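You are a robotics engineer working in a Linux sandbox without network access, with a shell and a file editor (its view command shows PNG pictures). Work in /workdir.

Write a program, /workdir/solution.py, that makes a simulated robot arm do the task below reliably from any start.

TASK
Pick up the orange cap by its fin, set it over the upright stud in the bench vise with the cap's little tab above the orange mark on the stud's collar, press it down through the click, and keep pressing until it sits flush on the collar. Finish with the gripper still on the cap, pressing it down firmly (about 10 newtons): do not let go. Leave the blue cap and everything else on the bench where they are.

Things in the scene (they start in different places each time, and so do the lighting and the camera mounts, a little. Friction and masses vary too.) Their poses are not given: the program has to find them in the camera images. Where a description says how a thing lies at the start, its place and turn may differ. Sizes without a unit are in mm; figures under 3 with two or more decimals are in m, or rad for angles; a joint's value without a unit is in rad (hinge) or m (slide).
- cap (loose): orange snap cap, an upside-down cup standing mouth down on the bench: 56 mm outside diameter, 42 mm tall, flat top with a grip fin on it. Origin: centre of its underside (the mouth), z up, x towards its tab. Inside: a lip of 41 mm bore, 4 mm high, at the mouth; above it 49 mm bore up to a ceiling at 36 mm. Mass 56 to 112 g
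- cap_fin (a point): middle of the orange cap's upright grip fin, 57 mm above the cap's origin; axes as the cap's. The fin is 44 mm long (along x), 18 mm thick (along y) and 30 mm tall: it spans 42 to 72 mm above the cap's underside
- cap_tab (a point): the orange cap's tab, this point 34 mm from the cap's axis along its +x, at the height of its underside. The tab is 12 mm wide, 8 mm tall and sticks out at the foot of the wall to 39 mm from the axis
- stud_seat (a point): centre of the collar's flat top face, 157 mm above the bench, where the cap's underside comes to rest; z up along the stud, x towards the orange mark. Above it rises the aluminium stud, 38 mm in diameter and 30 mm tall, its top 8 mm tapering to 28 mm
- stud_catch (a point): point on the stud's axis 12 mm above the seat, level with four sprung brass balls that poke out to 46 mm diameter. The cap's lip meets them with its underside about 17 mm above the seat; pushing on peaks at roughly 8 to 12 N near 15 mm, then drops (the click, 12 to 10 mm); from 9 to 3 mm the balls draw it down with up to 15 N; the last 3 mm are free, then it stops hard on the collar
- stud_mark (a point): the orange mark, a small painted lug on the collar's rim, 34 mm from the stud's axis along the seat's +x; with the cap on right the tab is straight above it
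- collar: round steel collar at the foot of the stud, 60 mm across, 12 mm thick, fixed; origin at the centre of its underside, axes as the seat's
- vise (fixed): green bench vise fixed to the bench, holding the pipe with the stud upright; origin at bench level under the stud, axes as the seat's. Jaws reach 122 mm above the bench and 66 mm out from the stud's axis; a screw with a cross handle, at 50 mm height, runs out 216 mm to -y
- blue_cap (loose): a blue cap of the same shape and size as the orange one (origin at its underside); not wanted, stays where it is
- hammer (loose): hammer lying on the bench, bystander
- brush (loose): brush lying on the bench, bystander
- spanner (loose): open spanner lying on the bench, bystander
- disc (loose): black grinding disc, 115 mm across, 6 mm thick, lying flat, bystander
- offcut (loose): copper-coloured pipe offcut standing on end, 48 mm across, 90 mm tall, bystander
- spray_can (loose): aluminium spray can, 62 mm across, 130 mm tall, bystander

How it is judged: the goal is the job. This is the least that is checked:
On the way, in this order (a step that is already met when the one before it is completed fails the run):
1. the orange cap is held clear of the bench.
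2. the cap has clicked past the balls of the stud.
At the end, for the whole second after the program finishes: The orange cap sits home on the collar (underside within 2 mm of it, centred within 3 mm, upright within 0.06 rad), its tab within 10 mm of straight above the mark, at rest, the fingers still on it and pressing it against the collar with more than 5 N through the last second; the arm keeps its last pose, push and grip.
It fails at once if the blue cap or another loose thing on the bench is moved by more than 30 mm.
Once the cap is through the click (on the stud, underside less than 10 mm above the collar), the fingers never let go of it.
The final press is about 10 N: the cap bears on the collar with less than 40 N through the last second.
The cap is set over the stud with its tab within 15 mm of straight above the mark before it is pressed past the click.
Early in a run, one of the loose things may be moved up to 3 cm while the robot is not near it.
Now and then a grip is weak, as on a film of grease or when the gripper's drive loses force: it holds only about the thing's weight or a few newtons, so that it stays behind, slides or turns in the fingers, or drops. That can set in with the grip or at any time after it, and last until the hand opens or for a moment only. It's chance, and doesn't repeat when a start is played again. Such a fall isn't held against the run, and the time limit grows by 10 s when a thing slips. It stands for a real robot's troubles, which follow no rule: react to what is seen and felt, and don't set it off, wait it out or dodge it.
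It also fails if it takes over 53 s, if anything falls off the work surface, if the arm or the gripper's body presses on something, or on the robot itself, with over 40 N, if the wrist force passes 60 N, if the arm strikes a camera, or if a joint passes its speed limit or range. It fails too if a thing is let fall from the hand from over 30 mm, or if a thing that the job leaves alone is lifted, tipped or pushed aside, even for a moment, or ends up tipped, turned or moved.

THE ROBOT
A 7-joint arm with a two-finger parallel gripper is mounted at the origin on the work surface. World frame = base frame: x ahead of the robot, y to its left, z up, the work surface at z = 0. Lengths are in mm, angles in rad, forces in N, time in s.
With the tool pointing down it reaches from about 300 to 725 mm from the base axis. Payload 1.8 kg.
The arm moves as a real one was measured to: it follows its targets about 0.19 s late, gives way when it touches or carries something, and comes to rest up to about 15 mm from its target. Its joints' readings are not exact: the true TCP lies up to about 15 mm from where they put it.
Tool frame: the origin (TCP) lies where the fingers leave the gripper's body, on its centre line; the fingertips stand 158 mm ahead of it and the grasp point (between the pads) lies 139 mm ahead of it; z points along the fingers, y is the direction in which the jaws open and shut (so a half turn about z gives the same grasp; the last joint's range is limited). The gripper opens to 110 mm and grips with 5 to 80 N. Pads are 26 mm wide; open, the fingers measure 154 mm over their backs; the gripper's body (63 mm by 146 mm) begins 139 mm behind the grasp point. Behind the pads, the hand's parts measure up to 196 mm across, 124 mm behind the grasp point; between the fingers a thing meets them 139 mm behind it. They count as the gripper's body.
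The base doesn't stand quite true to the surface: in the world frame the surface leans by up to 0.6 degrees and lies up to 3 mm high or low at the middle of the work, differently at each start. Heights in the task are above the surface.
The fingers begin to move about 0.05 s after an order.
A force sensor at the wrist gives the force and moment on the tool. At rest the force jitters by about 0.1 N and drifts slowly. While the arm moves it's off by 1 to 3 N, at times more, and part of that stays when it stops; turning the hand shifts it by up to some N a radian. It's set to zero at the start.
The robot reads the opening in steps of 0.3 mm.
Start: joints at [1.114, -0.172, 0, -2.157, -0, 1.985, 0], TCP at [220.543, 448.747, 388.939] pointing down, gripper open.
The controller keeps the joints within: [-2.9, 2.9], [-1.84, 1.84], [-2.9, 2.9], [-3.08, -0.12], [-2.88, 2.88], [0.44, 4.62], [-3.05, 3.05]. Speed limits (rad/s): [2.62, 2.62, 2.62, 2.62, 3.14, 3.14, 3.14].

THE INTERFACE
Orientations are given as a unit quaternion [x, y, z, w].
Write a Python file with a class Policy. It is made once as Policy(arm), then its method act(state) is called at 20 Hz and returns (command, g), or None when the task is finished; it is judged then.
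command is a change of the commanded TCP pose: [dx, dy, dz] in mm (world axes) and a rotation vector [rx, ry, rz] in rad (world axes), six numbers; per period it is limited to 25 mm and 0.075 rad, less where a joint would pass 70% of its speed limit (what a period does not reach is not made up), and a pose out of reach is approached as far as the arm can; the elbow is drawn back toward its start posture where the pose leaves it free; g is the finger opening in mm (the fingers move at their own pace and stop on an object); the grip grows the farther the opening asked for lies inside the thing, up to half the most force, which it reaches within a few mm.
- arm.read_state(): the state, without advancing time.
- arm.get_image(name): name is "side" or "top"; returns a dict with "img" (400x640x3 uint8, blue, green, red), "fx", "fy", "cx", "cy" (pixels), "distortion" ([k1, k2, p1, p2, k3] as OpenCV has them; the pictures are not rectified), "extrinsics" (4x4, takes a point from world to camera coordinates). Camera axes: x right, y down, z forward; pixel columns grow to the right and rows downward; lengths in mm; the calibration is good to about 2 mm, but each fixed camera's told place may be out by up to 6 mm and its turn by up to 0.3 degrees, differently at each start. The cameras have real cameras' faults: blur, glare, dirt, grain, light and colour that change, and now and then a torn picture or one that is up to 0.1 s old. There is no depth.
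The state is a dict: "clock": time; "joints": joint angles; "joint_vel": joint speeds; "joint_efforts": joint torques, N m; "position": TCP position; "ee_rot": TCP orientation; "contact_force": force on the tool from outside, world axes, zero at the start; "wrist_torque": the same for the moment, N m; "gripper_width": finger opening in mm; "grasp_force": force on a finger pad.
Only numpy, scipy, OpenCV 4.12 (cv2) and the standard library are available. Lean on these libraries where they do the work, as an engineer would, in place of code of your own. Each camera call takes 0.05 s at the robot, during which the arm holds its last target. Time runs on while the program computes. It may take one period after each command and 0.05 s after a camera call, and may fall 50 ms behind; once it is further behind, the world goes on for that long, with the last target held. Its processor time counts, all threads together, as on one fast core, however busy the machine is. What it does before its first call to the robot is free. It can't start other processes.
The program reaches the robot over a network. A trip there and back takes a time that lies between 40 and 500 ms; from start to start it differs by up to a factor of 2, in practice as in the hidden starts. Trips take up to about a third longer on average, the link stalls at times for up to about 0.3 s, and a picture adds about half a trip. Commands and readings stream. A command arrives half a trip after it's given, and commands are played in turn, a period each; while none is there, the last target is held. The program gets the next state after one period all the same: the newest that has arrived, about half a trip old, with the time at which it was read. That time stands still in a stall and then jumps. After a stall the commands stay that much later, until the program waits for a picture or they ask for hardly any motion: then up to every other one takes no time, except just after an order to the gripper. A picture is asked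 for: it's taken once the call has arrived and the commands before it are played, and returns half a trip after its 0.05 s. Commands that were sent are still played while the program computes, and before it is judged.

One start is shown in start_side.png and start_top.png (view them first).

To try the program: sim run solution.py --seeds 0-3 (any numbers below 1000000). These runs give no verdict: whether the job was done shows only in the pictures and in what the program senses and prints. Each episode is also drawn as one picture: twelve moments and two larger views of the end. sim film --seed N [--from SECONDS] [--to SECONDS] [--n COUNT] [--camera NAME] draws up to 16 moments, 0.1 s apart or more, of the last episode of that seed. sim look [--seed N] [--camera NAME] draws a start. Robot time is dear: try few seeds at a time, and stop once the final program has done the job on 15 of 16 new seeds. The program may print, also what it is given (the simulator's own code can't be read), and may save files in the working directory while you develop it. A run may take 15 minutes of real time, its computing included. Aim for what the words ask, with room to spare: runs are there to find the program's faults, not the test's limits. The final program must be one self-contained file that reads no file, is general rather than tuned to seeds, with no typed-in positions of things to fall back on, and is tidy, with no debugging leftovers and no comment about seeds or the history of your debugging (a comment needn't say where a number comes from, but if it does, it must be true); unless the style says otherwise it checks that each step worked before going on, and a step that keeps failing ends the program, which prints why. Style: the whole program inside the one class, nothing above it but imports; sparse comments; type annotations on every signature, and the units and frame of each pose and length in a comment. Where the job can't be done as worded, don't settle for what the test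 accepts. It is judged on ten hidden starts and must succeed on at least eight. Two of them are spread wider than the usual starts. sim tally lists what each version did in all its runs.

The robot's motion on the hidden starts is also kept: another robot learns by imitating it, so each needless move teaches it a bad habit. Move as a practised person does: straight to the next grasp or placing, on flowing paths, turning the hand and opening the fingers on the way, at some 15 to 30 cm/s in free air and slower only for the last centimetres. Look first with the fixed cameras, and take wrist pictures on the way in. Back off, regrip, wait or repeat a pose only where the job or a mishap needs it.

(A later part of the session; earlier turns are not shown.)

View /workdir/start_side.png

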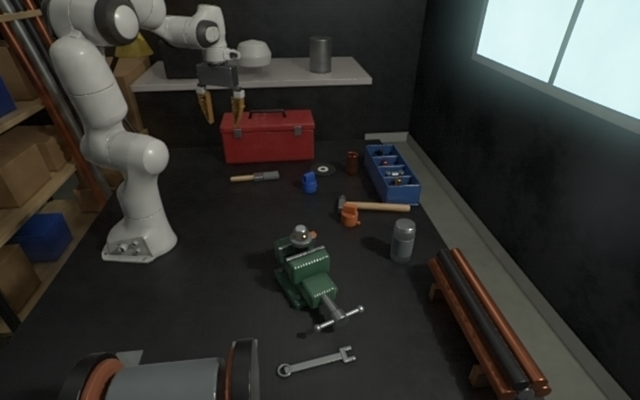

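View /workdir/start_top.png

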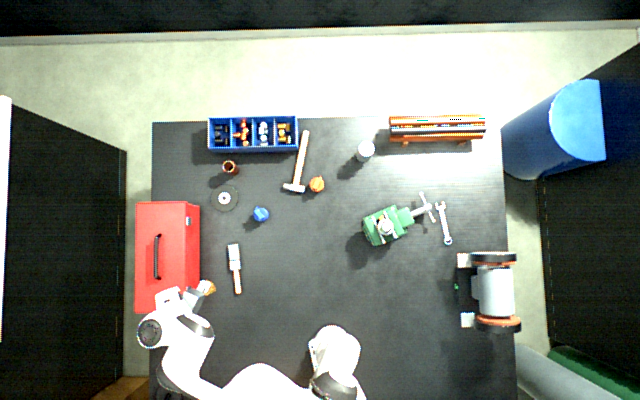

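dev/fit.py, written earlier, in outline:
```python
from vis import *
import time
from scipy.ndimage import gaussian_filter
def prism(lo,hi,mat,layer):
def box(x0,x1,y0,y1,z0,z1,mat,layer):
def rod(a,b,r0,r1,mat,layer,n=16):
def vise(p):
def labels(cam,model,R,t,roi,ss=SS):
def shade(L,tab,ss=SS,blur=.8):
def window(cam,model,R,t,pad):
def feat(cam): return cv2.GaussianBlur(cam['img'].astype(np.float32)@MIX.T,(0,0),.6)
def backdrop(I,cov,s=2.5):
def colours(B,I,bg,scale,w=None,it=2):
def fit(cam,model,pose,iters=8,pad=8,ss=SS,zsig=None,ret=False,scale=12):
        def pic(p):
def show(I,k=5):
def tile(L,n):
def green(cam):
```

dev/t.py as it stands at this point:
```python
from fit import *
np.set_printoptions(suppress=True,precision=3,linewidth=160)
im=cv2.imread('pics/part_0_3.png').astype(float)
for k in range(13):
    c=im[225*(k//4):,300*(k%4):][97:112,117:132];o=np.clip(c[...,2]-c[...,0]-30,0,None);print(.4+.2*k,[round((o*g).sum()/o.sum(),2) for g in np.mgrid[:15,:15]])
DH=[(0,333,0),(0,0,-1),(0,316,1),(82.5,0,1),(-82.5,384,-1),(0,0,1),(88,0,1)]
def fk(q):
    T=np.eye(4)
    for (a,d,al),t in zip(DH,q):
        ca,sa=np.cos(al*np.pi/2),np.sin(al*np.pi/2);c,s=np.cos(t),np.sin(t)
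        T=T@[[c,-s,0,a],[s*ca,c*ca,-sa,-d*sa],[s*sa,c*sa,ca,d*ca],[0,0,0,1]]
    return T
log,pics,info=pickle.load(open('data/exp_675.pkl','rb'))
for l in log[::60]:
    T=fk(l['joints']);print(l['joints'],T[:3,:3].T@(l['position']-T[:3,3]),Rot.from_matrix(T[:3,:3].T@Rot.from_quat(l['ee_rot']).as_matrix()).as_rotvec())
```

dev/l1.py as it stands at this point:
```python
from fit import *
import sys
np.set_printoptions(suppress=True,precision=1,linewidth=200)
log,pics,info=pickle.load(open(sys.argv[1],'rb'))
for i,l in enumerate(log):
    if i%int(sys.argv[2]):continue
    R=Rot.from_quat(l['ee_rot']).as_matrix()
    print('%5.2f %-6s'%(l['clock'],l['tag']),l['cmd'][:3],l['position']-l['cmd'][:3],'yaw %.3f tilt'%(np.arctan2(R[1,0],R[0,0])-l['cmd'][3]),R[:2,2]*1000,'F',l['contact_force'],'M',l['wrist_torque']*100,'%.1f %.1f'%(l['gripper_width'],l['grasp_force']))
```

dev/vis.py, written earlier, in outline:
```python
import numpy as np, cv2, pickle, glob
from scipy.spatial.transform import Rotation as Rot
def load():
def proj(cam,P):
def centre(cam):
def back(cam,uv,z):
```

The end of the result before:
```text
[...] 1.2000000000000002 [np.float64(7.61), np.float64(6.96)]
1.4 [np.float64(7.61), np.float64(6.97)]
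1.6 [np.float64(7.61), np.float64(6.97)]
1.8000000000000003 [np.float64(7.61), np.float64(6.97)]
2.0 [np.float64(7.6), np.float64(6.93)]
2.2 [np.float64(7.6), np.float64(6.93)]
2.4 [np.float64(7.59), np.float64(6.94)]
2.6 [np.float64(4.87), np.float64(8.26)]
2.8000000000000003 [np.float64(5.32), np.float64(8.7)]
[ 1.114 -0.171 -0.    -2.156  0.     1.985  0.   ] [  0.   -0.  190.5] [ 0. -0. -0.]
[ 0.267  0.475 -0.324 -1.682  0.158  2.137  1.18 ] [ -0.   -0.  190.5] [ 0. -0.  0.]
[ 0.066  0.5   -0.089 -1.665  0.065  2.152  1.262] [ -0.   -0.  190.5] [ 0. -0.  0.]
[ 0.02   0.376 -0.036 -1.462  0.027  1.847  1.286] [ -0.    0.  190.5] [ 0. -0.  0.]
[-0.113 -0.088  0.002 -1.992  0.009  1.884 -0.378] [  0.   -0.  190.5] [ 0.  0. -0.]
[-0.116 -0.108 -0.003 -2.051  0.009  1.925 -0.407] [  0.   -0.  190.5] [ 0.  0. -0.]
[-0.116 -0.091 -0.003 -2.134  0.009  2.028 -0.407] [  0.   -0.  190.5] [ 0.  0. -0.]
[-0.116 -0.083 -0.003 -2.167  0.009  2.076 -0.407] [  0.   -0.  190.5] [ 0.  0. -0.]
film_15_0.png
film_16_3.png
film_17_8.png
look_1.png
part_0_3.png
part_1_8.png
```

```bash
cd /workdir; cat > dev/t.py <<'E'
from fit import *
im=cv2.imread('pics/part_1_8.png');print(im.shape)
cv2.imwrite('data/F.png',tile([cv2.resize(im[225*(k//4):,300*(k%4):][50:150,110:230],None,fx=3,fy=3) for k in range(16)],4))
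E
python3 dev/t.py; python3 dev/l1.py data/exp_675.pkl 4 | head -16 | cut -c1-70
```

View /workdir/data/F.png

```text
(900, 1200, 3)
 0.00 go     [221.1 448.3 388.5] [-0.5  0.5  0.2] yaw 0.003 tilt [-0.2
 0.75 go     [233.3 436.1 385. ] [-12.7  12.7   3.7] yaw 0.068 tilt [-
 0.94 go     [259.5 410.  377.5] [-34.1  35.4   9.6] yaw 0.184 tilt [-
 1.15 go     [296.9 372.8 366.8] [-48.6  54.6  12.4] yaw 0.275 tilt [-
 1.36 go     [342.6 327.1 353.6] [-57.4  67.2  15.1] yaw 0.344 tilt [-
 1.55 go     [394.  275.9 338.9] [-75.6  84.5  21. ] yaw 0.446 tilt [-
 1.75 go     [448.1 221.9 323.3] [-85.5  90.5  25.2] yaw 0.490 tilt [-
 1.95 go     [502.3 167.9 307.8] [-90.4  86.6  28.7] yaw 0.501 tilt [-
 2.15 go     [553.6 116.7 293. ] [-94.5  79.1  26.6] yaw 0.491 tilt [-
 2.20 go     [599.4  71.1 279.9] [-128.1  110.6   35.9] yaw 0.664 tilt
 2.56 go     [636.8  33.8 269.2] [-92.9  71.7  23.5] yaw 0.485 tilt [ 
 2.75 go     [662.9   7.7 261.7] [-97.2  83.7  25.2] yaw 0.473 tilt [-
 2.96 go     [675.1  -4.5 258.2] [-68.7  53.   20. ] yaw 0.321 tilt [1
 3.15 w      [675.7  -5.  258. ] [-36.9  17.8   8.4] yaw 0.160 tilt [1
 3.34 w      [675.7  -5.  258. ] [-15.7  -1.3   0. ] yaw 0.058 tilt [ 
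 3.56 w      [675.7  -5.  258. ] [-5.5 -4.1 -3.8] yaw 0.021 tilt [  7.
```

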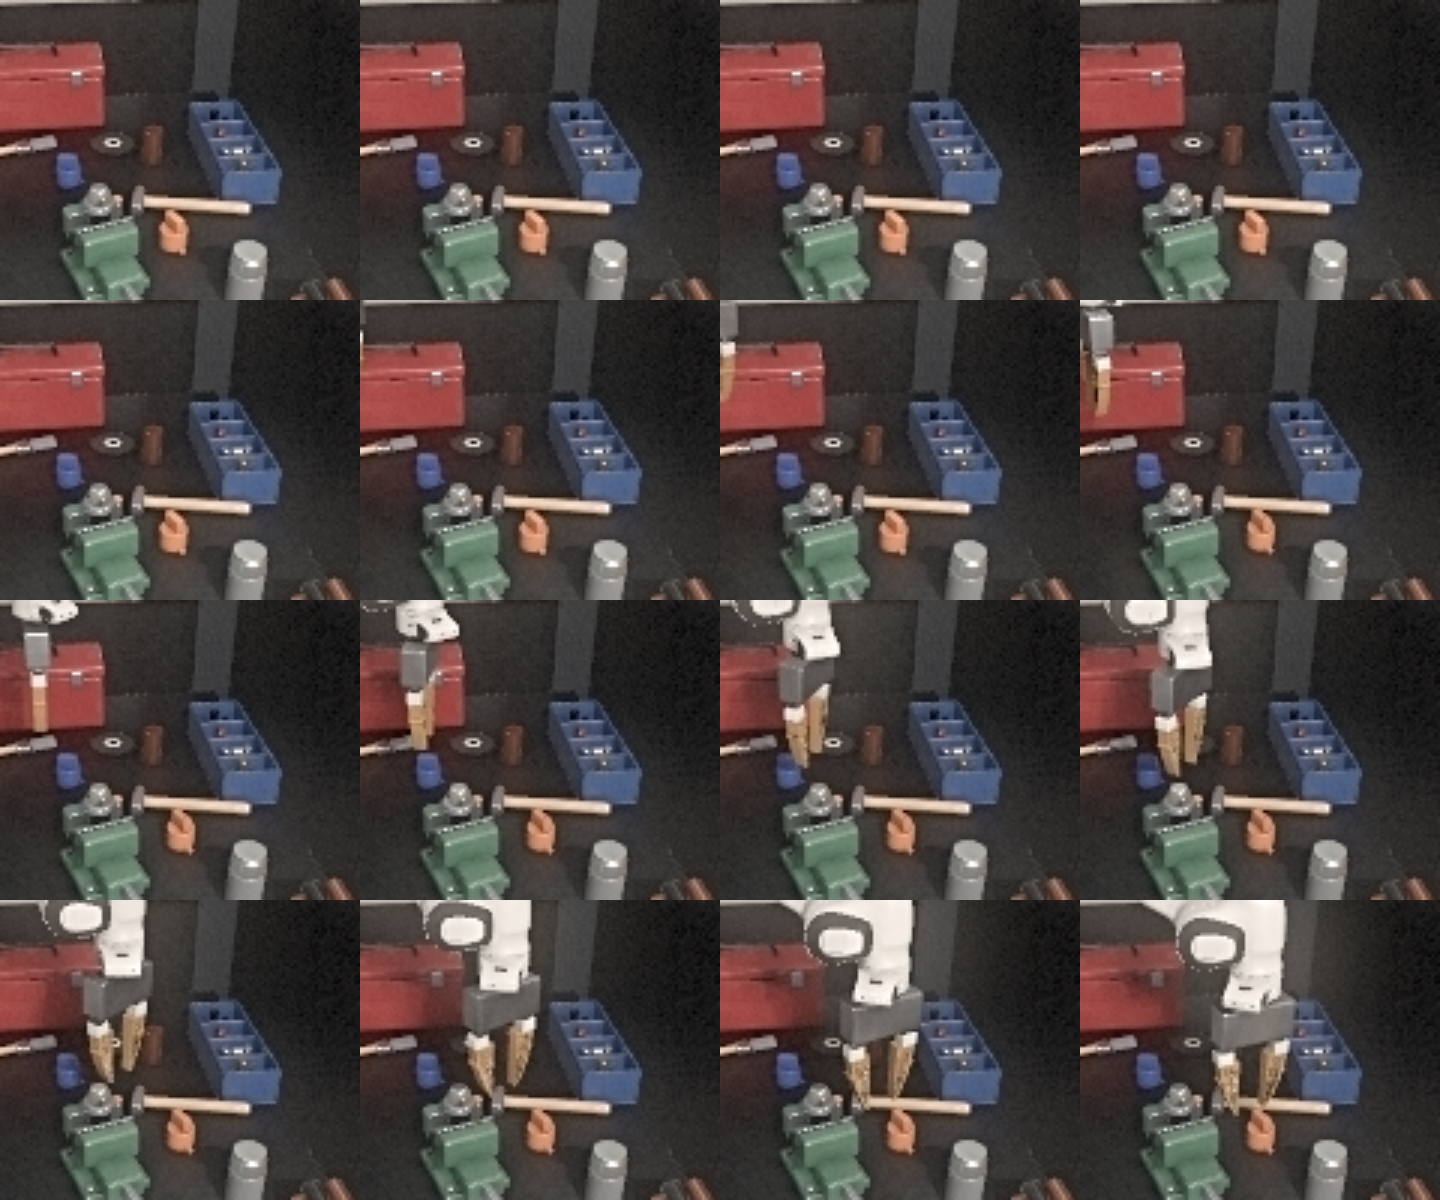

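```bash
cd /workdir; cat > solution.py <<'E'
from collections import deque
from typing import Any, Callable, Generator, Iterator, Optional

import cv2
import numpy as np
from scipy.spatial.transform import Rotation


class Policy:
    """Picks up the orange cap by its fin and presses it home on the stud.

    Solid models of cap, vise and hand are fitted to the pictures. A Kalman filter turns
    these fits and the touches into positions, allowing for camera, bench and joint errors.
    Units are mm, rad, N and s; poses are in the world frame unless a comment says otherwise.
    """

    Part = dict[str, Any]  # convex solid, mm, in its object's frame
    Body = tuple[list[Part], np.ndarray, np.ndarray]  # parts, rotation, origin (mm, world)
    View = dict[str, Any]
    Steps = Generator[None, None, bool]

    DT = 0.05  # s
    TIP = np.array([0.0, 0.0, 158.0])  # fingertips, mm, tool frame
    DOWN = Rotation.from_rotvec([np.pi, 0, 0])  # tool pointing down at yaw 0, world frame
    CAP_TOP, FIN_TOP = 42.0, 72.0  # mm above the cap's underside
    SEAT_HEIGHT = 157.0  # mm above the bench
    STUD_TOP, BALLS = 30.0, 17.0  # mm above the seat, where the cap's underside meets them
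    OPENING = 48.0  # mm: clears the fin, yet the fingertips land on the cap's top
    WRIST_RANGE = 2.9  # rad, last joint
    PRESS, PUSH_LIMIT = 10.5, 26.0  # N
    STIFFNESS = 0.65  # N/mm, the arm's give along world z
    TRIES = 4
    # Link length (mm), offset (mm) and twist (quarter turns), modified Denavit-Hartenberg.
    LINKS = ((0, 333, 0), (0, 0, -1), (0, 316, 1), (82.5, 0, 1), (-82.5, 384, -1), (0, 0, 1),
             (88, 190.5, 1))

    # Layout of the filter's state.
    CAMERA = {"side": slice(0, 6), "top": slice(6, 12)}  # shift (mm), turn (rad), camera frame
    BENCH = slice(12, 15)  # height (mm) and slopes, world frame
    JOINTS = slice(15, 22)  # errors of the readings, rad
    CAP = slice(22, 24)  # x, y of the cap on the bench, mm, world frame
    SEAT = slice(24, 26)  # x, y of the stud's seat, mm, world frame
    GRIP = slice(26, 29)  # origin of the held cap, mm, tool frame

    FINE = 4  # drawing resolution, samples per pixel side
    # Blue, green, red to subdued brightness and two colour differences.
    MIX = np.array([[0.2, 0.2, 0.2], [-0.7, 0, 0.7], [-0.5, 1, -0.5]], np.float32)

    def __init__(self, arm: Any) -> None:
        cv2.setNumThreads(1)
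        self.arm = arm
        self.cap_parts = self._cap_model()
        self.vise_parts = self._vise_model()
        spread = np.r_[[3.0] * 3, [0.003] * 3, [3.0] * 3, [0.003] * 3, 1.8, 0.005, 0.005,
                       [0.005] * 7, [1.0] * 7]
        self.x, self.cov = np.zeros(len(spread)), np.diag(spread**2)
        self.cap_yaw = self.vise_yaw = 0.0  # rad, world frame
        self.held_turn = 0.0  # rad, tool yaw less the held cap's yaw
        self.held_pitch = 0.0  # rad, held cap's turn about the tool's y
        self.opening = self.OPENING  # mm
        self.state: dict[str, Any] = {}
        self.fresh = True
        # Commanded pose: fingertip x, y, z (mm), tilt about x, y and yaw (rad), world frame.
        self.target = np.zeros(6)
        self.sent: deque[np.ndarray] = deque(maxlen=9)
        self.forces: deque[np.ndarray] = deque(maxlen=6)
        self.steps = self._job()

    def act(self, state: dict[str, Any]) -> Optional[tuple[np.ndarray, float]]:
        self.fresh = not self.state or state["clock"] > self.state["clock"]
        self.state = state
        self.forces.append(np.asarray(state["contact_force"]))
        if not self.sent:
            self.target = self._pose()
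            self.sent.extend([self.target.copy()] * 9)
        try:
            next(self.steps)
        except StopIteration:
            return None
        except RuntimeError as reason:
            print(f"Stopped: {reason}")
            return None
        old, new = self._rotation(self.sent[-1]), self._rotation(self.target)
        shift = self.target[:3] - new.apply(self.TIP) - self.sent[-1][:3] + old.apply(self.TIP)
        self.sent.append(self.target.copy())
        return np.r_[shift, (new * old.inv()).as_rotvec()], self.opening

    # ---- The job ----

    def _job(self) -> Iterator[None]:
        self._repeat(self._find_vise, "the vise cannot be seen")
        self._repeat(self._find_cap, "the orange cap cannot be seen")
        for _ in range(self.TRIES):
            if (yield from self._pick()) and (yield from self._carry()):
                if (yield from self._press_home()):
                    print("The cap is home and pressed.")
                    return
            yield from self._recover()
        raise RuntimeError("the cap could not be picked up and kept in the fingers")

    def _repeat(self, look: Callable[[], bool], failure: str) -> None:
        if not any(look() for _ in range(2 * self.TRIES)):
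            raise RuntimeError(failure)

    def _pick(self) -> Steps:
        grasp_yaw = self._plan_grasp()
        hover = self._cap_point(self.x) + [0, 0, self.FIN_TOP + 30]
        yield from self._travel(hover, grasp_yaw)
        yield from self._settle()
        if not any(self._check_cap() for _ in range(2)):
            print("The cap is not seen under the hand.")
            return False
        grasp_yaw = self._reachable(self._unwrap(self.cap_yaw + self.held_turn, grasp_yaw))
        top = self._cap_point(self.x) + [0, 0, self.CAP_TOP]
        goal = np.r_[top, self._bench_tilt(), grasp_yaw]
        touched = yield from self._lower(goal, self.FIN_TOP - self.CAP_TOP, 7.0, 12.0, False)
        if not touched or self._pose()[2] > top[2] + 14:
            print("The fingertips did not land on the cap's top.")
            return False
        self.target[2] = self._pose(False)[2] - 2
        if not (yield from self._close()):
            print("The fingers did not close on the fin.")
            return False
        self._note_grip()
        return True

    def _close(self) -> Steps:
        self.opening = 0.0
        widths: deque[float] = deque(maxlen=2)
        for _ in range(30):
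            yield
            if self.fresh:
                widths.append(self.state["gripper_width"])
            if len(widths) == 2 and widths[1] < self.OPENING - 5 and widths[0] - widths[1] < 0.7:
                break
        return self._holding()

    def _holding(self) -> bool:
        return 11 < self.state["gripper_width"] < 22

    def _carry(self) -> Steps:
        goal = self._seat_goal()
        hover = goal[:3] + [0, 0, self.STUD_TOP + 24]
        for _ in self._travel(hover, goal[5], 10.0):
            yield
            if not self._holding():
                print("The cap slipped out of the fingers.")
                return False
        yield from self._settle()
        return self._holding()

    def _press_home(self) -> Steps:
        if not any(self._check_held() for _ in range(self.TRIES)):
            if not self._holding():
                return False
            raise RuntimeError("the cap cannot be seen in the fingers")
        if self._tab_reversed():
            self.held_turn += np.pi
            goal = self._seat_goal()
            yield from self._travel(np.r_[goal[:2], self._pose()[2]], goal[5])
            yield from self._settle()
            self._check_held()
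        unloaded = np.mean(self.forces, axis=0)  # N, world frame
        for _ in range(self.TRIES):
            yield from self._lower(self._seat_goal(), self.STUD_TOP, self.STUD_TOP + 3, 8.0, True)
            place = yield from self._push(unloaded)
            if place == "home":
                return True
            if not self._holding():
                print("The cap slipped out of the fingers.")
                return False
            print("The cap caught on the stud's top; centring it again.")
            self._note_height(self.STUD_TOP)
            yield from self._rise(self.STUD_TOP + 5 - self._height())
        raise RuntimeError("the cap does not go over the stud")

    def _push(self, unloaded: np.ndarray) -> Generator[None, None, str]:
        """Presses down to a stop; tells where the cap is. unloaded: N, world frame."""
        place = "top"
        for _ in range(self.TRIES):
            steady = 0
            for _ in range(100):
                force = np.mean(list(self.forces)[-2:], axis=0) - unloaded
                height = self._height()
                if place == "home" or height < 7:
                    wanted = self.PRESS
                elif place == "top" and height > (self.STUD_TOP + self.BALLS) / 2:
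                    wanted = 7.0
                else:
                    wanted = self.PUSH_LIMIT
                if self.fresh:
                    pending = self._expected()[2] - self.target[2]
                    lacking = (wanted - force[2]) / self.STIFFNESS - 0.6 * pending
                    self.target[2] -= np.clip(0.2 * lacking, -1.5, 1.5)
                    self.target[:2] += 0.04 * (force[:2] - np.clip(force[:2], -2, 2))
                    steady = steady + 1 if abs(wanted - force[2]) < 1.5 else 0
                yield
                if steady >= 7 or not self._holding():
                    break
            if not self._holding():
                return "lost"
            place = self._where_on_stud(place)
            if place == "top" or (place == "home" and wanted == self.PRESS and steady >= 7):
                return place
        raise RuntimeError("the cap does not go through the click and settle on the collar")

    def _recover(self) -> Iterator[None]:
        """Opens the hand and finds the cap again, drawing back only if it has to."""
        self.opening = self.OPENING
        clear = self._cap_point(self.x)[2] + self.FIN_TOP + 30  # mm, world z
        if self._pose()[2] < clear:
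            for _ in range(4):
                yield
            yield from self._rise(clear - self._pose()[2])
        yield from self._settle()
        if self._check_cap() and not self.hidden:
            return
        here = self._pose()
        bearing = np.arctan2(here[1], here[0])
        aside = np.array([340 * np.cos(bearing + 0.6), 340 * np.sin(bearing + 0.6), 260])
        if not self._find_cap(("side",)):
            yield from self._travel(aside, here[5] + 0.6)
            yield from self._settle()
            self._repeat(self._find_cap, "the orange cap is not standing anywhere in sight")

    # ---- Motion ----

    def _plan_grasp(self) -> float:
        """Tool yaw (rad, world) for the grasp that needs least turning up to the stud."""
        cap, seat = self.x[self.CAP], self.x[self.SEAT]
        options = []
        for half_turns in range(-3, 4):
            grasp = self.cap_yaw + half_turns * np.pi
            for full_turns in range(-2, 3):
                final = self.vise_yaw + (half_turns + 2 * full_turns) * np.pi
                wrist = np.arctan2([cap[1], seat[1]], [cap[0], seat[0]]) - [grasp, final]
                excess = np.maximum(abs(wrist) - self.WRIST_RANGE + 0.1, 0).sum()
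                turning = abs(grasp - self.target[5]) + abs(final - grasp)
                options.append((turning + 30 * excess, grasp, half_turns * np.pi))
        _, grasp, self.held_turn = min(options)
        return self._reachable(grasp)

    def _reachable(self, yaw: float, place: Optional[np.ndarray] = None) -> float:
        """The nearest tool yaw (rad, world) the wrist allows over place (mm, world; the cap)."""
        place = self.x[self.CAP] if place is None else place
        bearing = np.arctan2(place[1], place[0])
        return float(np.clip(yaw, bearing - self.WRIST_RANGE, bearing + self.WRIST_RANGE))

    def _seat_goal(self) -> np.ndarray:
        """Pose of the hand (as self.target) with the held cap home on the collar."""
        seat = self._seat_point(self.x)
        yaws = self._unwrap(self.vise_yaw + self.held_turn, self.target[5]) + np.array([0, -2, 2]) * np.pi
        yaw = self._reachable(min(yaws, key=lambda a: abs(a - self.target[5])
                                  + 60 * abs(a - self._reachable(a, seat))), seat)
        tilt = self._bench_tilt() - self.held_pitch * np.array([np.sin(yaw), -np.cos(yaw)])
        goal = np.r_[seat, tilt, yaw]
        goal[:3] -= self._rotation(goal).apply(self.x[self.GRIP] - self.TIP)
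        return goal

    def _travel(self, tip: np.ndarray, yaw: float, arc: float = 0.0) -> Iterator[None]:
        """One sweep, rising early and sinking late, to tip (mm, world); arc: mm of extra height."""
        start = self.target.copy()
        end = np.r_[tip + (self._pose(False) - self._pose())[:3], 0, 0, yaw]
        span = np.linalg.norm(end[:2] - start[:2])
        apex = max(start[2], end[2] + arc)
        rise, sink = apex - start[2], apex - end[2]
        t_rise = 0.35 + rise / 270
        t_start = 0.35 * t_rise if rise > 60 else 0.0
        t_cross = max(span / 215, abs(yaw - start[5]) / 0.92, 0.35 + min(span, 170) / 200)
        t_end = max(t_start + t_cross + 0.1, 0.4 + sink / 250)
        path = np.linspace(start[:2], end[:2], 20)
        past_stud = np.linalg.norm(path - self.x[self.SEAT], axis=1).min() < 130
        t_sink = max(0.4 + sink / 250, 0.0 if past_stud else 0.65 * t_cross)
        for t in np.arange(self.DT, t_end + self.DT, self.DT):
            self.target = start + (end - start) * self._ease((t - t_start) / t_cross)
            self.target[2] = (start[2] + rise * self._ease(t / t_rise)
                              - sink * self._ease(1 + (t - t_end) / t_sink))
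            yield

    def _rise(self, height: float) -> Iterator[None]:
        """Lifts the hand by height (mm, world z) from where it really is."""
        start, end = self.target[2], self._pose(False)[2] + height + 3
        count = int((0.35 + abs(end - start) / 200) / self.DT)
        for i in range(count):
            self.target[2] = start + (end - start) * self._ease((i + 1) / count)
            yield
        yield from self._settle()

    def _settle(self) -> Iterator[None]:
        for i in range(30):
            yield
            if i >= 3 and self.fresh and self._speed() < 14:
                return

    def _lower(self, goal: np.ndarray, rim: float, slow: float, beyond: float,
               gripping: bool) -> Steps:
        """Sinks towards goal (as self.target), steering onto it; tells if it touched.

        In mm above the goal: it is lined up by rim, creeps from slow on, and ends on a touch,
        or else beyond mm below the goal (empty hand) or below the rim (gripping).
        """
        unloaded = np.mean(self.forces, axis=0)[2]
        floor = (rim if gripping else 0.0) - beyond
        steered = [0, 1, 3, 4, 5]
        speed = 0.0  # mm/s
        for _ in range(140):
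            pose = self._pose()
            force = self.forces[-1][2] - unloaded
            pads = 0.0 if gripping else self.state["grasp_force"]
            if force > (2.5 if speed < 35 else 4.0) or pads > 0.6:
                return True
            if pose[2] - goal[2] < floor or (gripping and not self._holding()):
                return False
            ahead = pose + self.target - self._expected() - goal
            if self.fresh:
                limit = np.array([5, 5, 0.01, 0.01, 0.04])
                self.target[steered] -= np.clip(0.25 * ahead[steered], -limit, limit)
            wanted = np.clip(25 + 4 * (ahead[2] - slow), 25, 110)
            astray = np.linalg.norm((pose - goal)[:2]) - (2.0 if gripping else 7.0)
            if astray > 0 and pose[2] - goal[2] > rim:
                wanted = min(wanted, max(4 * (ahead[2] - rim - 4), 25 - 12 * astray, 0))
            speed = min(wanted if self.fresh else min(wanted, 25), speed + 25)
            self.target[2] -= speed * self.DT
            yield
        return False

    def _expected(self) -> np.ndarray:
        """The commanded pose that the lagging arm's readings should show by now."""
        return np.mean(list(self.sent)[:7], axis=0)

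    @staticmethod
    def _ease(u: float) -> float:
        u = min(max(u, 0.0), 1.0)
        return u * u * (3 - 2 * u)

    @staticmethod
    def _unwrap(angle: float, near: float) -> float:
        return near + (angle - near + np.pi) % (2 * np.pi) - np.pi

    # ---- Geometry and the filter ----

    def _rotation(self, pose: np.ndarray) -> Rotation:
        return (Rotation.from_rotvec([pose[3], pose[4], 0])
                * Rotation.from_rotvec([0, 0, pose[5]]) * self.DOWN)

    def _tool(self, joints: np.ndarray) -> tuple[np.ndarray, np.ndarray]:
        """Rotation and TCP position (mm) in the world frame."""
        frame = np.eye(4)
        for (length, offset, twist), angle in zip(self.LINKS, joints):
            c, s, ct, st = np.cos(angle), np.sin(angle), 1 - abs(twist), twist
            frame = frame @ [[c, -s, 0, length], [s * ct, c * ct, -st, -offset * st],
                             [s * st, c * st, ct, offset * ct], [0, 0, 0, 1]]
        return frame[:3, :3], frame[:3, 3]

    def _on_tool(self, x: np.ndarray, point: np.ndarray) -> np.ndarray:
        """World position (mm) of a point given in the tool frame (mm)."""
        rotation, origin = self._tool(self.state["joints"] + x[self.JOINTS])
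        return origin + rotation @ point

    def _pose(self, corrected: bool = True) -> np.ndarray:
        """Pose of the hand (as self.target), with or without the estimated joint errors."""
        joints = self.state["joints"]
        rotation, origin = self._tool(joints + corrected * self.x[self.JOINTS])
        yaw = np.arctan2(rotation[1, 0], rotation[0, 0])
        yaw = self._unwrap(yaw, np.arctan2(origin[1], origin[0]) - joints[6])
        return np.r_[origin + rotation @ self.TIP, rotation[1, 2], -rotation[0, 2], yaw]

    def _speed(self) -> float:
        """Of the fingertips, mm/s."""
        joints, rates = self.state["joints"], self.state["joint_vel"]
        (r0, p0), (r1, p1) = self._tool(joints), self._tool(joints + 0.01 * rates)
        return float(np.linalg.norm(p1 - p0 + (r1 - r0) @ self.TIP) / 0.01)

    def _on_bench(self, x: np.ndarray, xy: np.ndarray, height: float) -> np.ndarray:
        """World point (mm) at xy (mm, world), height mm above the bench."""
        return np.r_[xy, height + x[self.BENCH] @ [1, xy[0] - 500, xy[1]]]

    def _bench_tilt(self) -> np.ndarray:
        """Rad about world x and y."""
        return self.x[self.BENCH][[2, 1]] * [1, -1]

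    def _cap_point(self, x: np.ndarray) -> np.ndarray:
        return self._on_bench(x, x[self.CAP], 0.0)

    def _seat_point(self, x: np.ndarray) -> np.ndarray:
        return self._on_bench(x, x[self.SEAT], self.SEAT_HEIGHT)

    def _held_point(self, x: np.ndarray) -> np.ndarray:
        return self._on_tool(x, x[self.GRIP])

    def _height(self) -> float:
        """Of the held cap's underside above the seat, mm."""
        return float((self._held_point(self.x) - self._seat_point(self.x))[2])

    def _reset(self, block: slice, value: np.ndarray, spread: np.ndarray | float) -> None:
        self.x[block] = value
        self.cov[block, :] = self.cov[:, block] = 0
        self.cov[block, block] = np.diag(np.ones(len(value)) * np.square(spread))

    def _update(self, error: Callable[[np.ndarray], np.ndarray], noise: np.ndarray,
                loose: Optional[tuple[slice, list[float]]] = None) -> bool:
        """Filter step for error(state) = 0. On a surprise, the loose block may have jumped."""
        residual = error(self.x)
        steps = 1e-2 * np.sqrt(np.diag(self.cov))
        slope = np.array([(error(self.x + step) - residual) / step.sum()
                          for step in np.diag(steps)]).T
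        cov = self.cov.copy()
        surprise = residual @ np.linalg.solve(slope @ cov @ slope.T + noise, residual)
        if loose and surprise > 9:
            cov[loose[0], loose[0]] += np.diag(np.square(loose[1]))
        total = slope @ cov @ slope.T + noise
        if residual @ np.linalg.solve(total, residual) > 25:
            return False
        gain = np.linalg.solve(total, slope @ cov).T
        self.x = self.x - gain @ residual
        self.cov = cov - gain @ total @ gain.T
        return True

    def _note_sight(self, view: View, point: Callable[[np.ndarray], np.ndarray], seen: np.ndarray,
                    noise: np.ndarray, loose: Optional[tuple[slice, list[float]]] = None) -> bool:
        """The point (mm, world) lies on the view's ray through seen; noise: pixels squared."""
        pixel = self._project(view, seen)

        def error(x: np.ndarray) -> np.ndarray:
            return self._project(self._mounted(view, x), point(x)) - pixel

        return self._update(error, noise, loose)

    def _note_grip(self) -> None:
        """The fingertips rest on the cap's top; closing moved it only across the fin."""
        def error(x: np.ndarray) -> np.ndarray:
            rotation, origin = self._tool(self.state["joints"] + x[self.JOINTS])
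            return (rotation.T @ (self._cap_point(x) - origin) - x[self.GRIP])[[0, 2]]

        self.held_pitch = 0.0
        self._reset(self.GRIP, self.TIP + [0, 0, self.CAP_TOP], np.array([15, 0.7, 0.5]))
        self._update(error, np.diag([1.5, 0.7]) ** 2)

    def _note_height(self, height: float) -> None:
        """The held cap's underside is height mm above the seat."""
        def error(x: np.ndarray) -> np.ndarray:
            return (self._held_point(x) - self._seat_point(x))[2:] - height

        self._update(error, np.eye(1), (self.GRIP, [0, 0, 5]))

    # ---- Looking ----

    def _find_vise(self) -> bool:
        self.views = {name: self._look(name) for name in ("top", "side")}
        body = self._search_vise(self.views["side"])
        if body is None:
            return False
        seat = np.array([0, 0, self.SEAT_HEIGHT])  # mm, vise frame
        fit = self._fit(self.views["side"], body, 2, rounds=7)
        if fit["match"] < 0.5:
            return False
        _, rotation, origin = fit["body"]
        self.vise_yaw = np.arctan2(rotation[1, 0], rotation[0, 0])
        self._reset(self.SEAT, origin[:2], 50.0)
        self._note_sight(self.views["side"], self._seat_point, origin + seat, fit["noise"])
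        fit = self._fit(self.views["top"], self._vise_body(), None, rounds=4, reach=7)
        if fit["match"] > 0.4:
            self._note_sight(self.views["top"], self._seat_point, fit["body"][2] + seat,
                             2 * fit["noise"])
        self._note_hand(self.views["side"], [])
        return True

    def _find_cap(self, names: tuple[str, ...] = ("top", "side")) -> bool:
        views = [self._mounted(self.views.get(name) or self._look(name), self.x) for name in names]
        self.views = {}
        yaws = np.arange(24) * np.pi / 12
        for place in self._search_cap(views):
            body = (self._cap_model(True), np.eye(3), self._on_bench(self.x, place, 0.0))
            sights, misfit = [], np.zeros(len(yaws))
            for view in views:
                ignored = self._in_front(view)
                fit = self._fit(view, body, None, ignored, rounds=3, reach=6)
                if self._is_cap(fit):
                    sights.append((view, ignored, fit["body"][2]))
                    misfit += self._misfits(view, [self._upright(a) for a in yaws],
                                            fit["body"][2], ignored)
            if not sights:
                continue
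            yaw = yaws[misfit.argmin()]
            self._reset(self.CAP, place, 50.0)
            turn, weight = 0.0, 1 / 0.15**2
            for view, ignored, origin in sights:
                fit = self._fit(view, (self.cap_parts, self._upright(yaw), origin), 2, ignored)
                self._note_sight(view, self._cap_point, fit["body"][2], fit["noise"])
                turn += fit["turn"] / fit["turn_noise"]
                weight += 1 / fit["turn_noise"]
            self.cap_yaw = self._unwrap(yaw + turn / weight, 0.0)
            return True
        return False

    def _check_cap(self) -> bool:
        """Sees hand and cap in one picture, since the cap may have been shifted."""
        view = self._look("side")
        body = (self.cap_parts, self._upright(self.cap_yaw), self._cap_point(self.x))
        self._note_hand(view, [body])
        view = self._mounted(view, self.x)
        body = (*body[:2], self._cap_point(self.x))
        fit = self._fit(view, body, 2, self._in_front(view), reach=13)
        self.hidden = fit["seen"] < 0.2
        if not self._is_cap(fit):
            return self.hidden
        self.cap_yaw += fit["turn"] * 0.1**2 / (0.1**2 + fit["turn_noise"])
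        return self._note_sight(view, self._cap_point, fit["body"][2], fit["noise"],
                                (self.CAP, [20, 20]))

    def _check_held(self) -> bool:
        """Sees where the cap sits in the fingers, since it may have slid or turned."""
        view = self._look("side")
        self._note_hand(view, [self._held_body()])
        view = self._mounted(view, self.x)
        ignored = self._cover(view, [self._hand_body()])
        fit = self._fit(view, self._held_body(), 1, ignored, reach=8)
        if not self._is_cap(fit):
            return False
        self.sight = (view, ignored, fit["body"])
        if abs(fit["turn"]) > 0.07 + 2 * np.sqrt(fit["turn_noise"]):
            self.held_pitch -= fit["turn"] * np.cos(self.held_turn)
        return self._note_sight(view, self._held_point, fit["body"][2], fit["noise"],
                                (self.GRIP, [8, 0, 10]))

    def _tab_reversed(self) -> bool:
        view, ignored, (_, rotation, origin) = self.sight
        kept, turned = self._misfits(view, [rotation, rotation @ self._upright(np.pi)], origin,
                                     ignored)
        return kept - turned > 25

    def _where_on_stud(self, before: str) -> str:
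        """Tells from a picture and the hand's height what stops the cap: top, balls or home."""
        felt = self._height()
        if not any(self._check_held() for _ in range(2)):
            return "home" if felt < 7 else before
        view, _, (_, _, origin) = self.sight
        seat = self._seat_point(self.x)
        # Where the ray through the cap's origin passes the stud's axis, mm.
        ray = origin - view["eye"]
        passing = origin + ray * ((seat - origin)[:2] @ ray[:2]) / (ray[:2] @ ray[:2]) - seat
        beside, height = np.linalg.norm(passing[:2]), passing[2]
        if height < 7 and self._height() < 12:
            return "home"
        if self._height() < 20 or (beside < 4.5 and abs(height - self.BALLS) < 4.5):
            return "balls"
        return "top"

    def _note_hand(self, view: View, others: list[Body]) -> None:
        view = self._mounted(view, self.x)
        fit = self._fit(view, self._hand_body(), None, self._cover(view, others), reach=6)
        middle = np.array([0, 0, 60.0])  # mm, tool frame
        _, rotation, origin = fit["body"]
        if fit["match"] > 0.4:
            self._note_sight(view, lambda x: self._on_tool(x, middle), origin + rotation @ middle,
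                             fit["noise"] + np.eye(2) * (0.02 * self._speed()) ** 2)

    @staticmethod
    def _is_cap(fit: dict[str, Any]) -> bool:
        return fit["match"] > 0.55 and fit["seen"] > 0.15 and fit["colour"][1] > 12

    def _search_vise(self, view: View) -> Optional[Body]:
        blue, green, red = cv2.split(cv2.GaussianBlur(view["img"].astype(np.float32), (0, 0), 1.2))
        greenness = (green - 0.7 * red - 0.3 * blue) / (green + 20)
        greenness = np.clip(greenness - np.median(greenness[150:, 160:480]), 0, 0.2)
        mask = cv2.morphologyEx((greenness > 0.1).astype(np.uint8), cv2.MORPH_CLOSE, np.ones((5, 5)))
        _, _, stats, centres = cv2.connectedComponentsWithStats(mask)
        blobs = [(stat[cv2.CC_STAT_AREA], *self._ground(view, centre, 70.0)[:2])
                 for stat, centre in zip(stats[1:], centres[1:]) if stat[cv2.CC_STAT_AREA] > 300]
        blobs = [blob for blob in blobs if 250 < np.hypot(*blob[1:]) < 800]
        if not blobs:
            return None
        padded = np.pad(greenness - 0.1, 15, constant_values=-0.1)
        options = []
        for yaw in np.arange(-1.4, 1.41, 0.1):
            rotation = self._upright(yaw)
            origin = np.r_[max(blobs)[1:], 0] + rotation @ [0, 25, 0]
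            body = (self.vise_parts, rotation, origin)
            u0, v0, u1, v1 = window = self._window(view, body, 4)
            labels, table = self._draw(view, body, window, 1)
            scores = cv2.matchTemplate(padded[v0:v1 + 30, u0:u1 + 30], table[labels, 0], cv2.TM_CCORR)
            _, score, _, shift = cv2.minMaxLoc(scores)
            options.append((score, yaw, *(self._project(view, origin) + shift - 15)))
        _, yaw, *pixel = max(options)
        return self.vise_parts, self._upright(yaw), self._ground(view, np.array(pixel), 0.0)

    def _search_cap(self, views: list[View]) -> Iterator[np.ndarray]:
        """Cap-sized orange spots within reach, strongest first: x, y in mm, world frame."""
        grid = np.mgrid[100:780:4, -700:700:4, 32:33][..., 0].transpose(1, 2, 0).astype(float)
        score = np.zeros(grid.shape[:2])
        for view in views:
            blue, green, red = cv2.split(view["img"].astype(np.float32))
            orange = red - blue - np.maximum(0, red - green - 2.5 * (green - blue))
            orange[self._cover(view, [self._hand_body()])] = 0
            spots = cv2.GaussianBlur(orange, (0, 0), 4) - cv2.GaussianBlur(orange, (0, 0), 10)
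            pixels = self._project(view, grid).astype(np.float32)
            score += np.maximum(cv2.remap(spots, pixels, None, cv2.INTER_LINEAR), 0)
        score *= abs(np.linalg.norm(grid[..., :2], axis=2) - 515) < 235
        strongest = score.max()
        for _ in range(3):
            if score.max() > max(0.7 * strongest, 12):
                place = grid.reshape(-1, 3)[score.argmax()]
                score[np.linalg.norm(grid - place, axis=2) < 70] = 0
                yield place[:2]

    def _in_front(self, view: View) -> np.ndarray:
        """Pixels where the hand, the vise or the blue cap may hide the cap on the bench."""
        mask = self._cover(view, [self._hand_body(), self._vise_body()])
        if view["name"] == "side":
            mask |= view["colours"][..., 1] < -25
        return mask

    # ---- Cameras and model fitting ----

    def _look(self, name: str) -> View:
        view = dict(self.arm.get_image(name), name=name)
        self.state = self.arm.read_state()
        colours = cv2.transform(view["img"].astype(np.float32), self.MIX)
        view["colours"] = cv2.GaussianBlur(colours, (0, 0), 0.6)
        view["matrix"] = np.array([[view["fx"], 0, view["cx"]], [0, view["fy"], view["cy"]], [0, 0, 1]])
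        return self._mounted(view, self.x)

    def _mounted(self, view: View, x: np.ndarray) -> View:
        """The view with its mounting error put right; eye: the camera's place, mm, world."""
        error, told = x[self.CAMERA[view["name"]]], np.asarray(view["extrinsics"])
        rotation = cv2.Rodrigues(error[3:])[0] @ told[:3, :3]
        return dict(view, rotation=rotation, eye=-told[:3, :3].T @ (told[:3, 3] + error[:3]))

    @staticmethod
    def _project(view: View, points: np.ndarray) -> np.ndarray:
        """Pixels of points (mm, world). Unlike cv2.projectPoints it spares the Jacobian."""
        local = (points - view["eye"]) @ view["rotation"].T
        flat = local[..., :2] / local[..., 2:]
        k1, k2, p1, p2, k3 = view["distortion"]
        r2 = (flat**2).sum(-1, keepdims=True)
        scale = 1 + r2 * (k1 + r2 * (k2 + r2 * k3)) + 2 * (flat @ [p2, p1])[..., None]
        return (flat * scale + r2 * [p2, p1]) * [view["fx"], view["fy"]] + [view["cx"], view["cy"]]

    @staticmethod
    def _ray(view: View, pixel: np.ndarray) -> np.ndarray:
        """World direction through a pixel, of unit depth."""
        flat = cv2.undistortPoints(pixel.reshape(1, 1, 2), view["matrix"], np.asarray(view["distortion"]))
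        return view["rotation"].T @ np.r_[flat.ravel(), 1]

    def _ground(self, view: View, pixel: np.ndarray, height: float) -> np.ndarray:
        """World point (mm) seen at a pixel, at world z = height (mm)."""
        ray = self._ray(view, pixel)
        return view["eye"] + ray * (height - view["eye"][2]) / ray[2]

    def _shifted(self, view: View, body: Body, pixels: np.ndarray) -> Body:
        depth = view["rotation"][2] @ (body[2] - view["eye"])
        ray = self._ray(view, self._project(view, body[2]) + pixels)
        return body[0], body[1], view["eye"] + depth * ray

    def _window(self, view: View, body: Body, margin: int) -> tuple[int, ...]:
        parts, rotation, origin = body
        pixels = self._project(view, np.vstack([p["corners"] for p in parts]) @ rotation.T + origin)
        size = np.array(view["img"].shape[1::-1])
        low = np.clip(pixels.min(0) - margin, 0, size - 8).astype(int)
        return (*low, *np.clip(pixels.max(0) + margin + 1, low + 8, size).astype(int))

    def _draw(self, view: View, body: Body, window: tuple[int, ...],
              fine: int) -> tuple[np.ndarray, np.ndarray]:
        """Image of face numbers, and per face [1, normal] in the columns of its material."""
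        parts, rotation, origin = body
        u0, v0, u1, v1 = window
        labels = np.zeros(((v1 - v0) * fine, (u1 - u0) * fine), np.uint8)
        table = np.zeros((256, 4 + 4 * max(p["material"] for p in parts)), np.float32)
        eye, count = rotation.T @ (view["eye"] - origin), 0  # mm, body frame
        for part in sorted(parts, key=lambda p: (p["layer"], p["middle"][:2] @ eye[:2])):
            pixels = self._project(view, part["corners"] @ rotation.T + origin) - [u0, v0]
            pixels = np.round(((pixels + 0.5) * fine - 0.5) * 16).astype(np.int32)
            column = 4 * part["material"]
            for i in np.flatnonzero(((eye - part["centres"]) * part["normals"]).sum(1) > 0):
                count += 1
                cv2.fillConvexPoly(labels, pixels[part["faces"][i]], count, cv2.LINE_8, 4)
                table[count, column] = 1
                table[count, column + 1:column + 4] = part["normals"][i]
        return labels, table

    def _basis(self, view: View, body: Body, window: tuple[int, ...]) -> np.ndarray:
        """Per pixel and material, the body's blurred cover and normal."""
        labels, table = self._draw(view, body, window, self.FINE)
        layers = [cv2.resize(np.take(table[:, k:k + 4], labels, axis=0), None, fx=1 / self.FINE,
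                             fy=1 / self.FINE, interpolation=cv2.INTER_AREA)
                  for k in range(0, table.shape[1], 4)]
        return np.dstack([cv2.GaussianBlur(layer, (0, 0), 0.9) for layer in layers])

    def _cover(self, view: View, bodies: list[Body]) -> np.ndarray:
        height, width = view["img"].shape[:2]
        mask = np.zeros((height, width), np.uint8)
        for body in bodies:
            mask |= self._draw(view, body, (0, 0, width, height), 1)[0]
        return cv2.dilate(mask, np.ones((3, 3))) > 0

    @staticmethod
    def _backdrop(image: np.ndarray, covered: np.ndarray) -> np.ndarray:
        """The image with the covered pixels filled in from their surroundings."""
        free = 1 - cv2.dilate(covered.astype(np.float32), np.ones((3, 3)))
        weighted = np.dstack([image * free[..., None], free])
        spread = (cv2.GaussianBlur(weighted, (0, 0), 2.5) + 0.02 * cv2.blur(weighted, (25, 25))
                  + 1e-4 * weighted.mean((0, 1)))
        return spread[..., :3] / (spread[..., 3:] + 1e-9)

    @staticmethod
    def _paint(basis: np.ndarray, image: np.ndarray, backdrop: np.ndarray, valid: np.ndarray,
               tolerance: float) -> tuple[np.ndarray, np.ndarray, np.ndarray]:
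        """Robust fit of the materials' colours and shading: colours, residuals, weights."""
        design = basis.reshape(-1, basis.shape[2])
        wanted = (image - (1 - basis[..., ::4].sum(2, keepdims=True)) * backdrop).reshape(-1, 3)
        ridge = np.diag(np.tile([1e-3, 0.5, 0.5, 0.5], basis.shape[2] // 4))
        weights = valid.ravel().astype(np.float32)
        for _ in range(2):
            weighted = design.T * weights
            colours = np.linalg.solve(weighted @ design + ridge, weighted @ wanted).astype(np.float32)
            residuals = wanted - design @ colours
            weights = valid.ravel() / (1 + (residuals**2).sum(1) / tolerance**2)
        return colours, residuals, weights

    @staticmethod
    def _contrast(basis: np.ndarray, colours: np.ndarray, backdrop: np.ndarray) -> np.ndarray:
        return basis @ colours - basis[..., ::4].sum(2, keepdims=True) * backdrop

    def _snap(self, view: View, body: Body, ignored: np.ndarray, reach: int) -> Body:
        """Shifts the body by up to reach pixels to where its colour stands out most."""
        u0, v0, u1, v1 = window = self._window(view, body, 4)
        labels, table = self._draw(view, body, window, 1)
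        shape = table[labels, 0]
        colours = view["colours"]
        tint = -colours[..., 1] + colours[..., 2] if body[0] is self.vise_parts else colours[..., 1]
        area = np.s_[v0:v1 + 2 * reach, u0:u1 + 2 * reach]
        tint, valid = np.pad(tint, reach, "edge")[area], ~np.pad(ignored, reach)[area]
        if not valid.any():
            return body
        level = (np.percentile(tint[valid], 98) + np.percentile(tint[valid], 30)) / 2
        scores = cv2.matchTemplate((tint - level).astype(np.float32) * valid, shape, cv2.TM_CCORR)
        offsets = np.mgrid[-reach:reach + 1, -reach:reach + 1]
        scores = scores - 0.1 * abs(scores.max()) * (offsets**2).sum(0) / reach**2
        return self._shifted(view, body, np.array(cv2.minMaxLoc(scores)[3], float) - reach)

    def _fit(self, view: View, body: Body, axis: Optional[int], ignored: Optional[np.ndarray] = None,
             rounds: int = 5, reach: int = 0) -> dict[str, Any]:
        """Moves the body across the view, and turns it about its own axis, until it matches."""
        ignored = np.zeros(view["img"].shape[:2], bool) if ignored is None else ignored
        if reach:
            body = self._snap(view, body, ignored, reach)
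        size = max(abs(p["corners"]).max() for p in body[0])  # mm
        nudge, turn = 3 / size, 0.0  # rad
        for i in range(rounds):
            u0, v0, u1, v1 = window = self._window(view, body, 7)
            image, valid = view["colours"][v0:v1, u0:u1], ~ignored[v0:v1, u0:u1]
            basis = self._basis(view, body, window)
            cover = basis[..., ::4].sum(2)
            backdrop = self._backdrop(image, (cover > 0.05) | ~valid)
            colours, residuals, weights = self._paint(basis, image, backdrop, valid,
                                                      24.0 if i < rounds // 2 else 14.0)
            changes = [-np.gradient(basis, axis=1), -np.gradient(basis, axis=0)]
            if axis is not None:
                spin = np.eye(3)[axis]
                sides = [self._basis(view, (body[0], body[1] @ cv2.Rodrigues(a * spin)[0], body[2]),
                                     window) for a in (nudge, -nudge)]
                changes.append((sides[0] - sides[1]) / (2 * nudge))
            slope = np.array([self._contrast(c, colours, backdrop).ravel() for c in changes], float)
            weighted = slope * np.repeat(weights, 3)
            spread = np.linalg.inv(weighted @ slope.T + np.diag([20, 20, 2000][:len(slope)]))
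            step = np.clip(1.2 * spread @ weighted @ residuals.ravel(), -2, 2)
            body = self._shifted(view, body, step[:2])
            if axis is not None:
                angle = np.clip(step[2], -0.15, 0.15)
                body, turn = (body[0], body[1] @ cv2.Rodrigues(angle * spin)[0], body[2]), turn + angle
        near = (valid & (cover > 0.05)).ravel()
        left = (residuals[near] ** 2).sum() + 9.0 * near.sum() + 1
        whole = ((image - backdrop).reshape(-1, 3)[near] ** 2).sum() + 1
        spread *= 4 * left / (near.sum() + 1)
        share = (cover * valid)[..., None]
        return {"body": body, "noise": spread[:2, :2] + 0.25**2 * np.eye(2), "turn": turn,
                "turn_noise": spread[-1, -1], "match": 1 - left / whole,
                "seen": share.sum() / (cover.sum() + 1),
                "colour": ((image - backdrop) * share).sum((0, 1)) / (share.sum() + 1)}

    def _misfits(self, view: View, rotations: list[np.ndarray], origin: np.ndarray,
                 ignored: np.ndarray) -> np.ndarray:
        """How badly the cap near origin (mm, world) matches in each rotation."""
        swept = (self._cap_model(True) + [self._rod((0, 0, 0), (0, 0, 8), 39, 39, 0, 0)],
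                 rotations[0], origin)
        u0, v0, u1, v1 = window = self._window(view, swept, 7)
        image, valid = view["colours"][v0:v1, u0:u1], ~ignored[v0:v1, u0:u1]
        backdrop = self._backdrop(image, (self._basis(view, swept, window)[..., 0] > 0.1) | ~valid)
        misfits = []
        for rotation in rotations:
            basis = self._basis(view, (self.cap_parts, rotation, origin), window)
            colours, residuals, weights = self._paint(basis, image, backdrop, valid, 20.0)
            slope = np.array([self._contrast(change, colours, backdrop).ravel()
                              for change in np.gradient(basis, axis=(0, 1))])
            weighted = slope * np.repeat(weights, 3)
            shift = np.linalg.solve(weighted @ slope.T + 20 * np.eye(2), weighted @ residuals.ravel())
            residuals = residuals - (shift @ slope).reshape(-1, 3)
            misfits.append(np.log1p((residuals**2).sum(1) / 20.0**2) @ valid.ravel())
        return np.array(misfits)

    # ---- Solid models: mm, each in its own frame; drawn in order of layer ----

    @staticmethod
    def _upright(yaw: float) -> np.ndarray:
        return Rotation.from_rotvec([0, 0, yaw]).as_matrix()

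    def _vise_body(self) -> Body:
        return (self.vise_parts, self._upright(self.vise_yaw),
                self._on_bench(self.x, self.x[self.SEAT], 0.0))

    def _hand_body(self) -> Body:
        return (self._hand_model(self.state["gripper_width"]),
                *self._tool(self.state["joints"] + self.x[self.JOINTS]))

    def _held_body(self) -> Body:
        tool = self._tool(self.state["joints"] + self.x[self.JOINTS])[0]
        in_hand = Rotation.from_rotvec([0, self.held_pitch, 0]) * self.DOWN
        return (self.cap_parts, tool @ in_hand.as_matrix() @ self._upright(-self.held_turn),
                self._held_point(self.x))

    @staticmethod
    def _prism(foot: np.ndarray, head: np.ndarray, material: int, layer: int) -> Part:
        n, corners = len(foot), np.vstack([foot, head]).astype(float)
        faces = [[i, (i + 1) % n, n + (i + 1) % n, n + i] for i in range(n)]
        faces += [list(range(n)), list(range(n, 2 * n))]
        a, b, c, d = corners[[[f[0], f[1], f[2], f[-1]] for f in faces]].transpose(1, 0, 2)
        normals, centres, middle = np.cross(c - a, d - b), (a + c) / 2, corners.mean(0)
        normals *= (np.sign(((centres - middle) * normals).sum(1)) / np.linalg.norm(normals, axis=1))[:, None]
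        return {"corners": corners, "faces": faces, "normals": normals, "centres": centres,
                "middle": middle, "material": material, "layer": layer}

    def _box(self, xs: tuple[float, float], ys: tuple[float, float], zs: tuple[float, float],
             material: int, layer: int) -> Part:
        plan = np.array([[xs[0], ys[0], 0], [xs[1], ys[0], 0], [xs[1], ys[1], 0], [xs[0], ys[1], 0]])
        return self._prism(plan + [0, 0, zs[0]], plan + [0, 0, zs[1]], material, layer)

    def _rod(self, foot: tuple[float, ...], head: tuple[float, ...], foot_radius: float,
             head_radius: float, material: int, layer: int, sides: int = 16) -> Part:
        angles = np.arange(sides) * 2 * np.pi / sides
        along = np.argmax(abs(np.subtract(head, foot)))
        ring = np.roll(np.c_[0 * angles, np.cos(angles), np.sin(angles)], along, axis=1)
        return self._prism(foot + foot_radius * ring, head + head_radius * ring, material, layer)

    def _cap_model(self, any_yaw: bool = False) -> list[Part]:
        cup = self._rod((0, 0, 0), (0, 0, self.CAP_TOP), 28, 28, 0, 0)
        if any_yaw:
            return [cup, self._rod((0, 0, self.CAP_TOP), (0, 0, self.FIN_TOP), 18, 18, 0, 1)]
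        return [cup, self._box((28, 39), (-6, 6), (0, 8), 0, 0),
                self._box((-22, 22), (-9, 9), (self.CAP_TOP, self.FIN_TOP), 0, 1)]

    def _vise_model(self) -> list[Part]:
        green, steel, orange, pipe, stud = range(5)
        return [self._box((-61.6, 61.6), (-87.6, 58), (0, 14), green, 0),
                self._box((-37, 37), (-62, 67), (14, 27.5), green, 1),
                self._box((-36.2, 36.2), (-127.2, 67), (27.5, 63.6), green, 2),
                self._box((-52.6, 52.6), (28.4, 63.7), (60.6, 114.8), green, 3),
                self._box((-56.4, 56.4), (22.5, 28.4), (90.7, 122), steel, 4),
                self._rod((0, 0, 63.6), (0, 0, 145), 23, 23, pipe, 5),
                self._box((-56.4, 56.4), (-28.4, -22.5), (90.7, 122), steel, 6),
                self._box((-52.6, 52.6), (-63.7, -28.4), (60.6, 114.8), green, 7),
                self._rod((0, -127.2, 50), (0, -186, 50), 11, 11, steel, 8, 8),
                self._rod((-66.4, -203.8, 50), (66.4, -203.8, 50), 6.4, 6.4, steel, 9, 8),
                self._rod((0, -186, 50), (0, -216, 50), 15, 15, steel, 10, 8),
                self._rod((0, 0, 145), (0, 0, 157), 30.4, 30.4, stud, 11),
                self._box((29, 44), (-10, 10), (147, 156), orange, 11),
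                self._rod((0, 0, 157), (0, 0, 179), 19.2, 19.2, stud, 12),
                self._rod((0, 0, 179), (0, 0, 187), 19.2, 14.2, stud, 13)]

    def _hand_model(self, opening: float) -> list[Part]:
        amber, white, grey = range(3)
        parts = [self._box((-22, 22), (-73, 73), (-68.3, 0.6), grey, 2)]
        outline = np.array([[0, 0, 40], [0, 37.3, 40], [0, 39.2, 78], [0, 3.4, 158], [0, 0, 158]])
        for side in (-1, 1):
            finger = (outline + [0, opening / 2, 0]) * [1, side, 1]
            mount = (side * (opening / 2 + 13), side * (opening / 2 + 42))
            parts += [self._prism(finger - [13, 0, 0], finger + [13, 0, 0], amber, 0),
                      self._box((-14, 14), mount, (12.4, 40), white, 1)]
        return parts
E
cat > dev/off.py <<'E'
import sys,time;sys.path.insert(0,'/workdir')
from vis import load,np,pickle
from solution import Policy
np.set_printoptions(suppress=True,precision=2,linewidth=200)
st=pickle.load(open('data/exp_604.pkl','rb'))[0][0]
class Arm:
    def __init__(s,d,k):s.d=d;s.k=k
    def get_image(s,n):return s.d[2*s.k+(n=='side')][1]
    def read_state(s):return st
class P(Policy):
    def _fit(s,v,b,*a,**k):
        f=super()._fit(v,b,*a,**k)
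        if V:print('    ',v['name'],len(b[0]),f['body'][2],'m%.2f seen%.2f'%(f['match'],f['seen']),f['colour'],np.sqrt(np.diag(f['noise'])),'turn %.2f %.3f'%(f['turn'],f['turn_noise']**.5))
        return f
    def _misfits(s,*a):
        m=super()._misfits(*a);k=m.argmin()
        if V:print('      yaw %.2f flip %.0f perp %.0f'%(k*np.pi/12,m[(k+12)%24]-m[k],m[(k+6)%24]-m[k]))
        return m
for i,d in enumerate(load()):
  for k in range(3):
    V=k==0
    p=P(Arm(d,k));p.state=st;t=time.time();a=p._find_vise();b=p._find_cap()
    print(i,a,b,p.x[p.SEAT],round(p.vise_yaw,2),p.x[p.CAP],round(p.cap_yaw,2),round(time.time()-t,2))
E
OMP_NUM_THREADS=1 python3 dev/off.py
```

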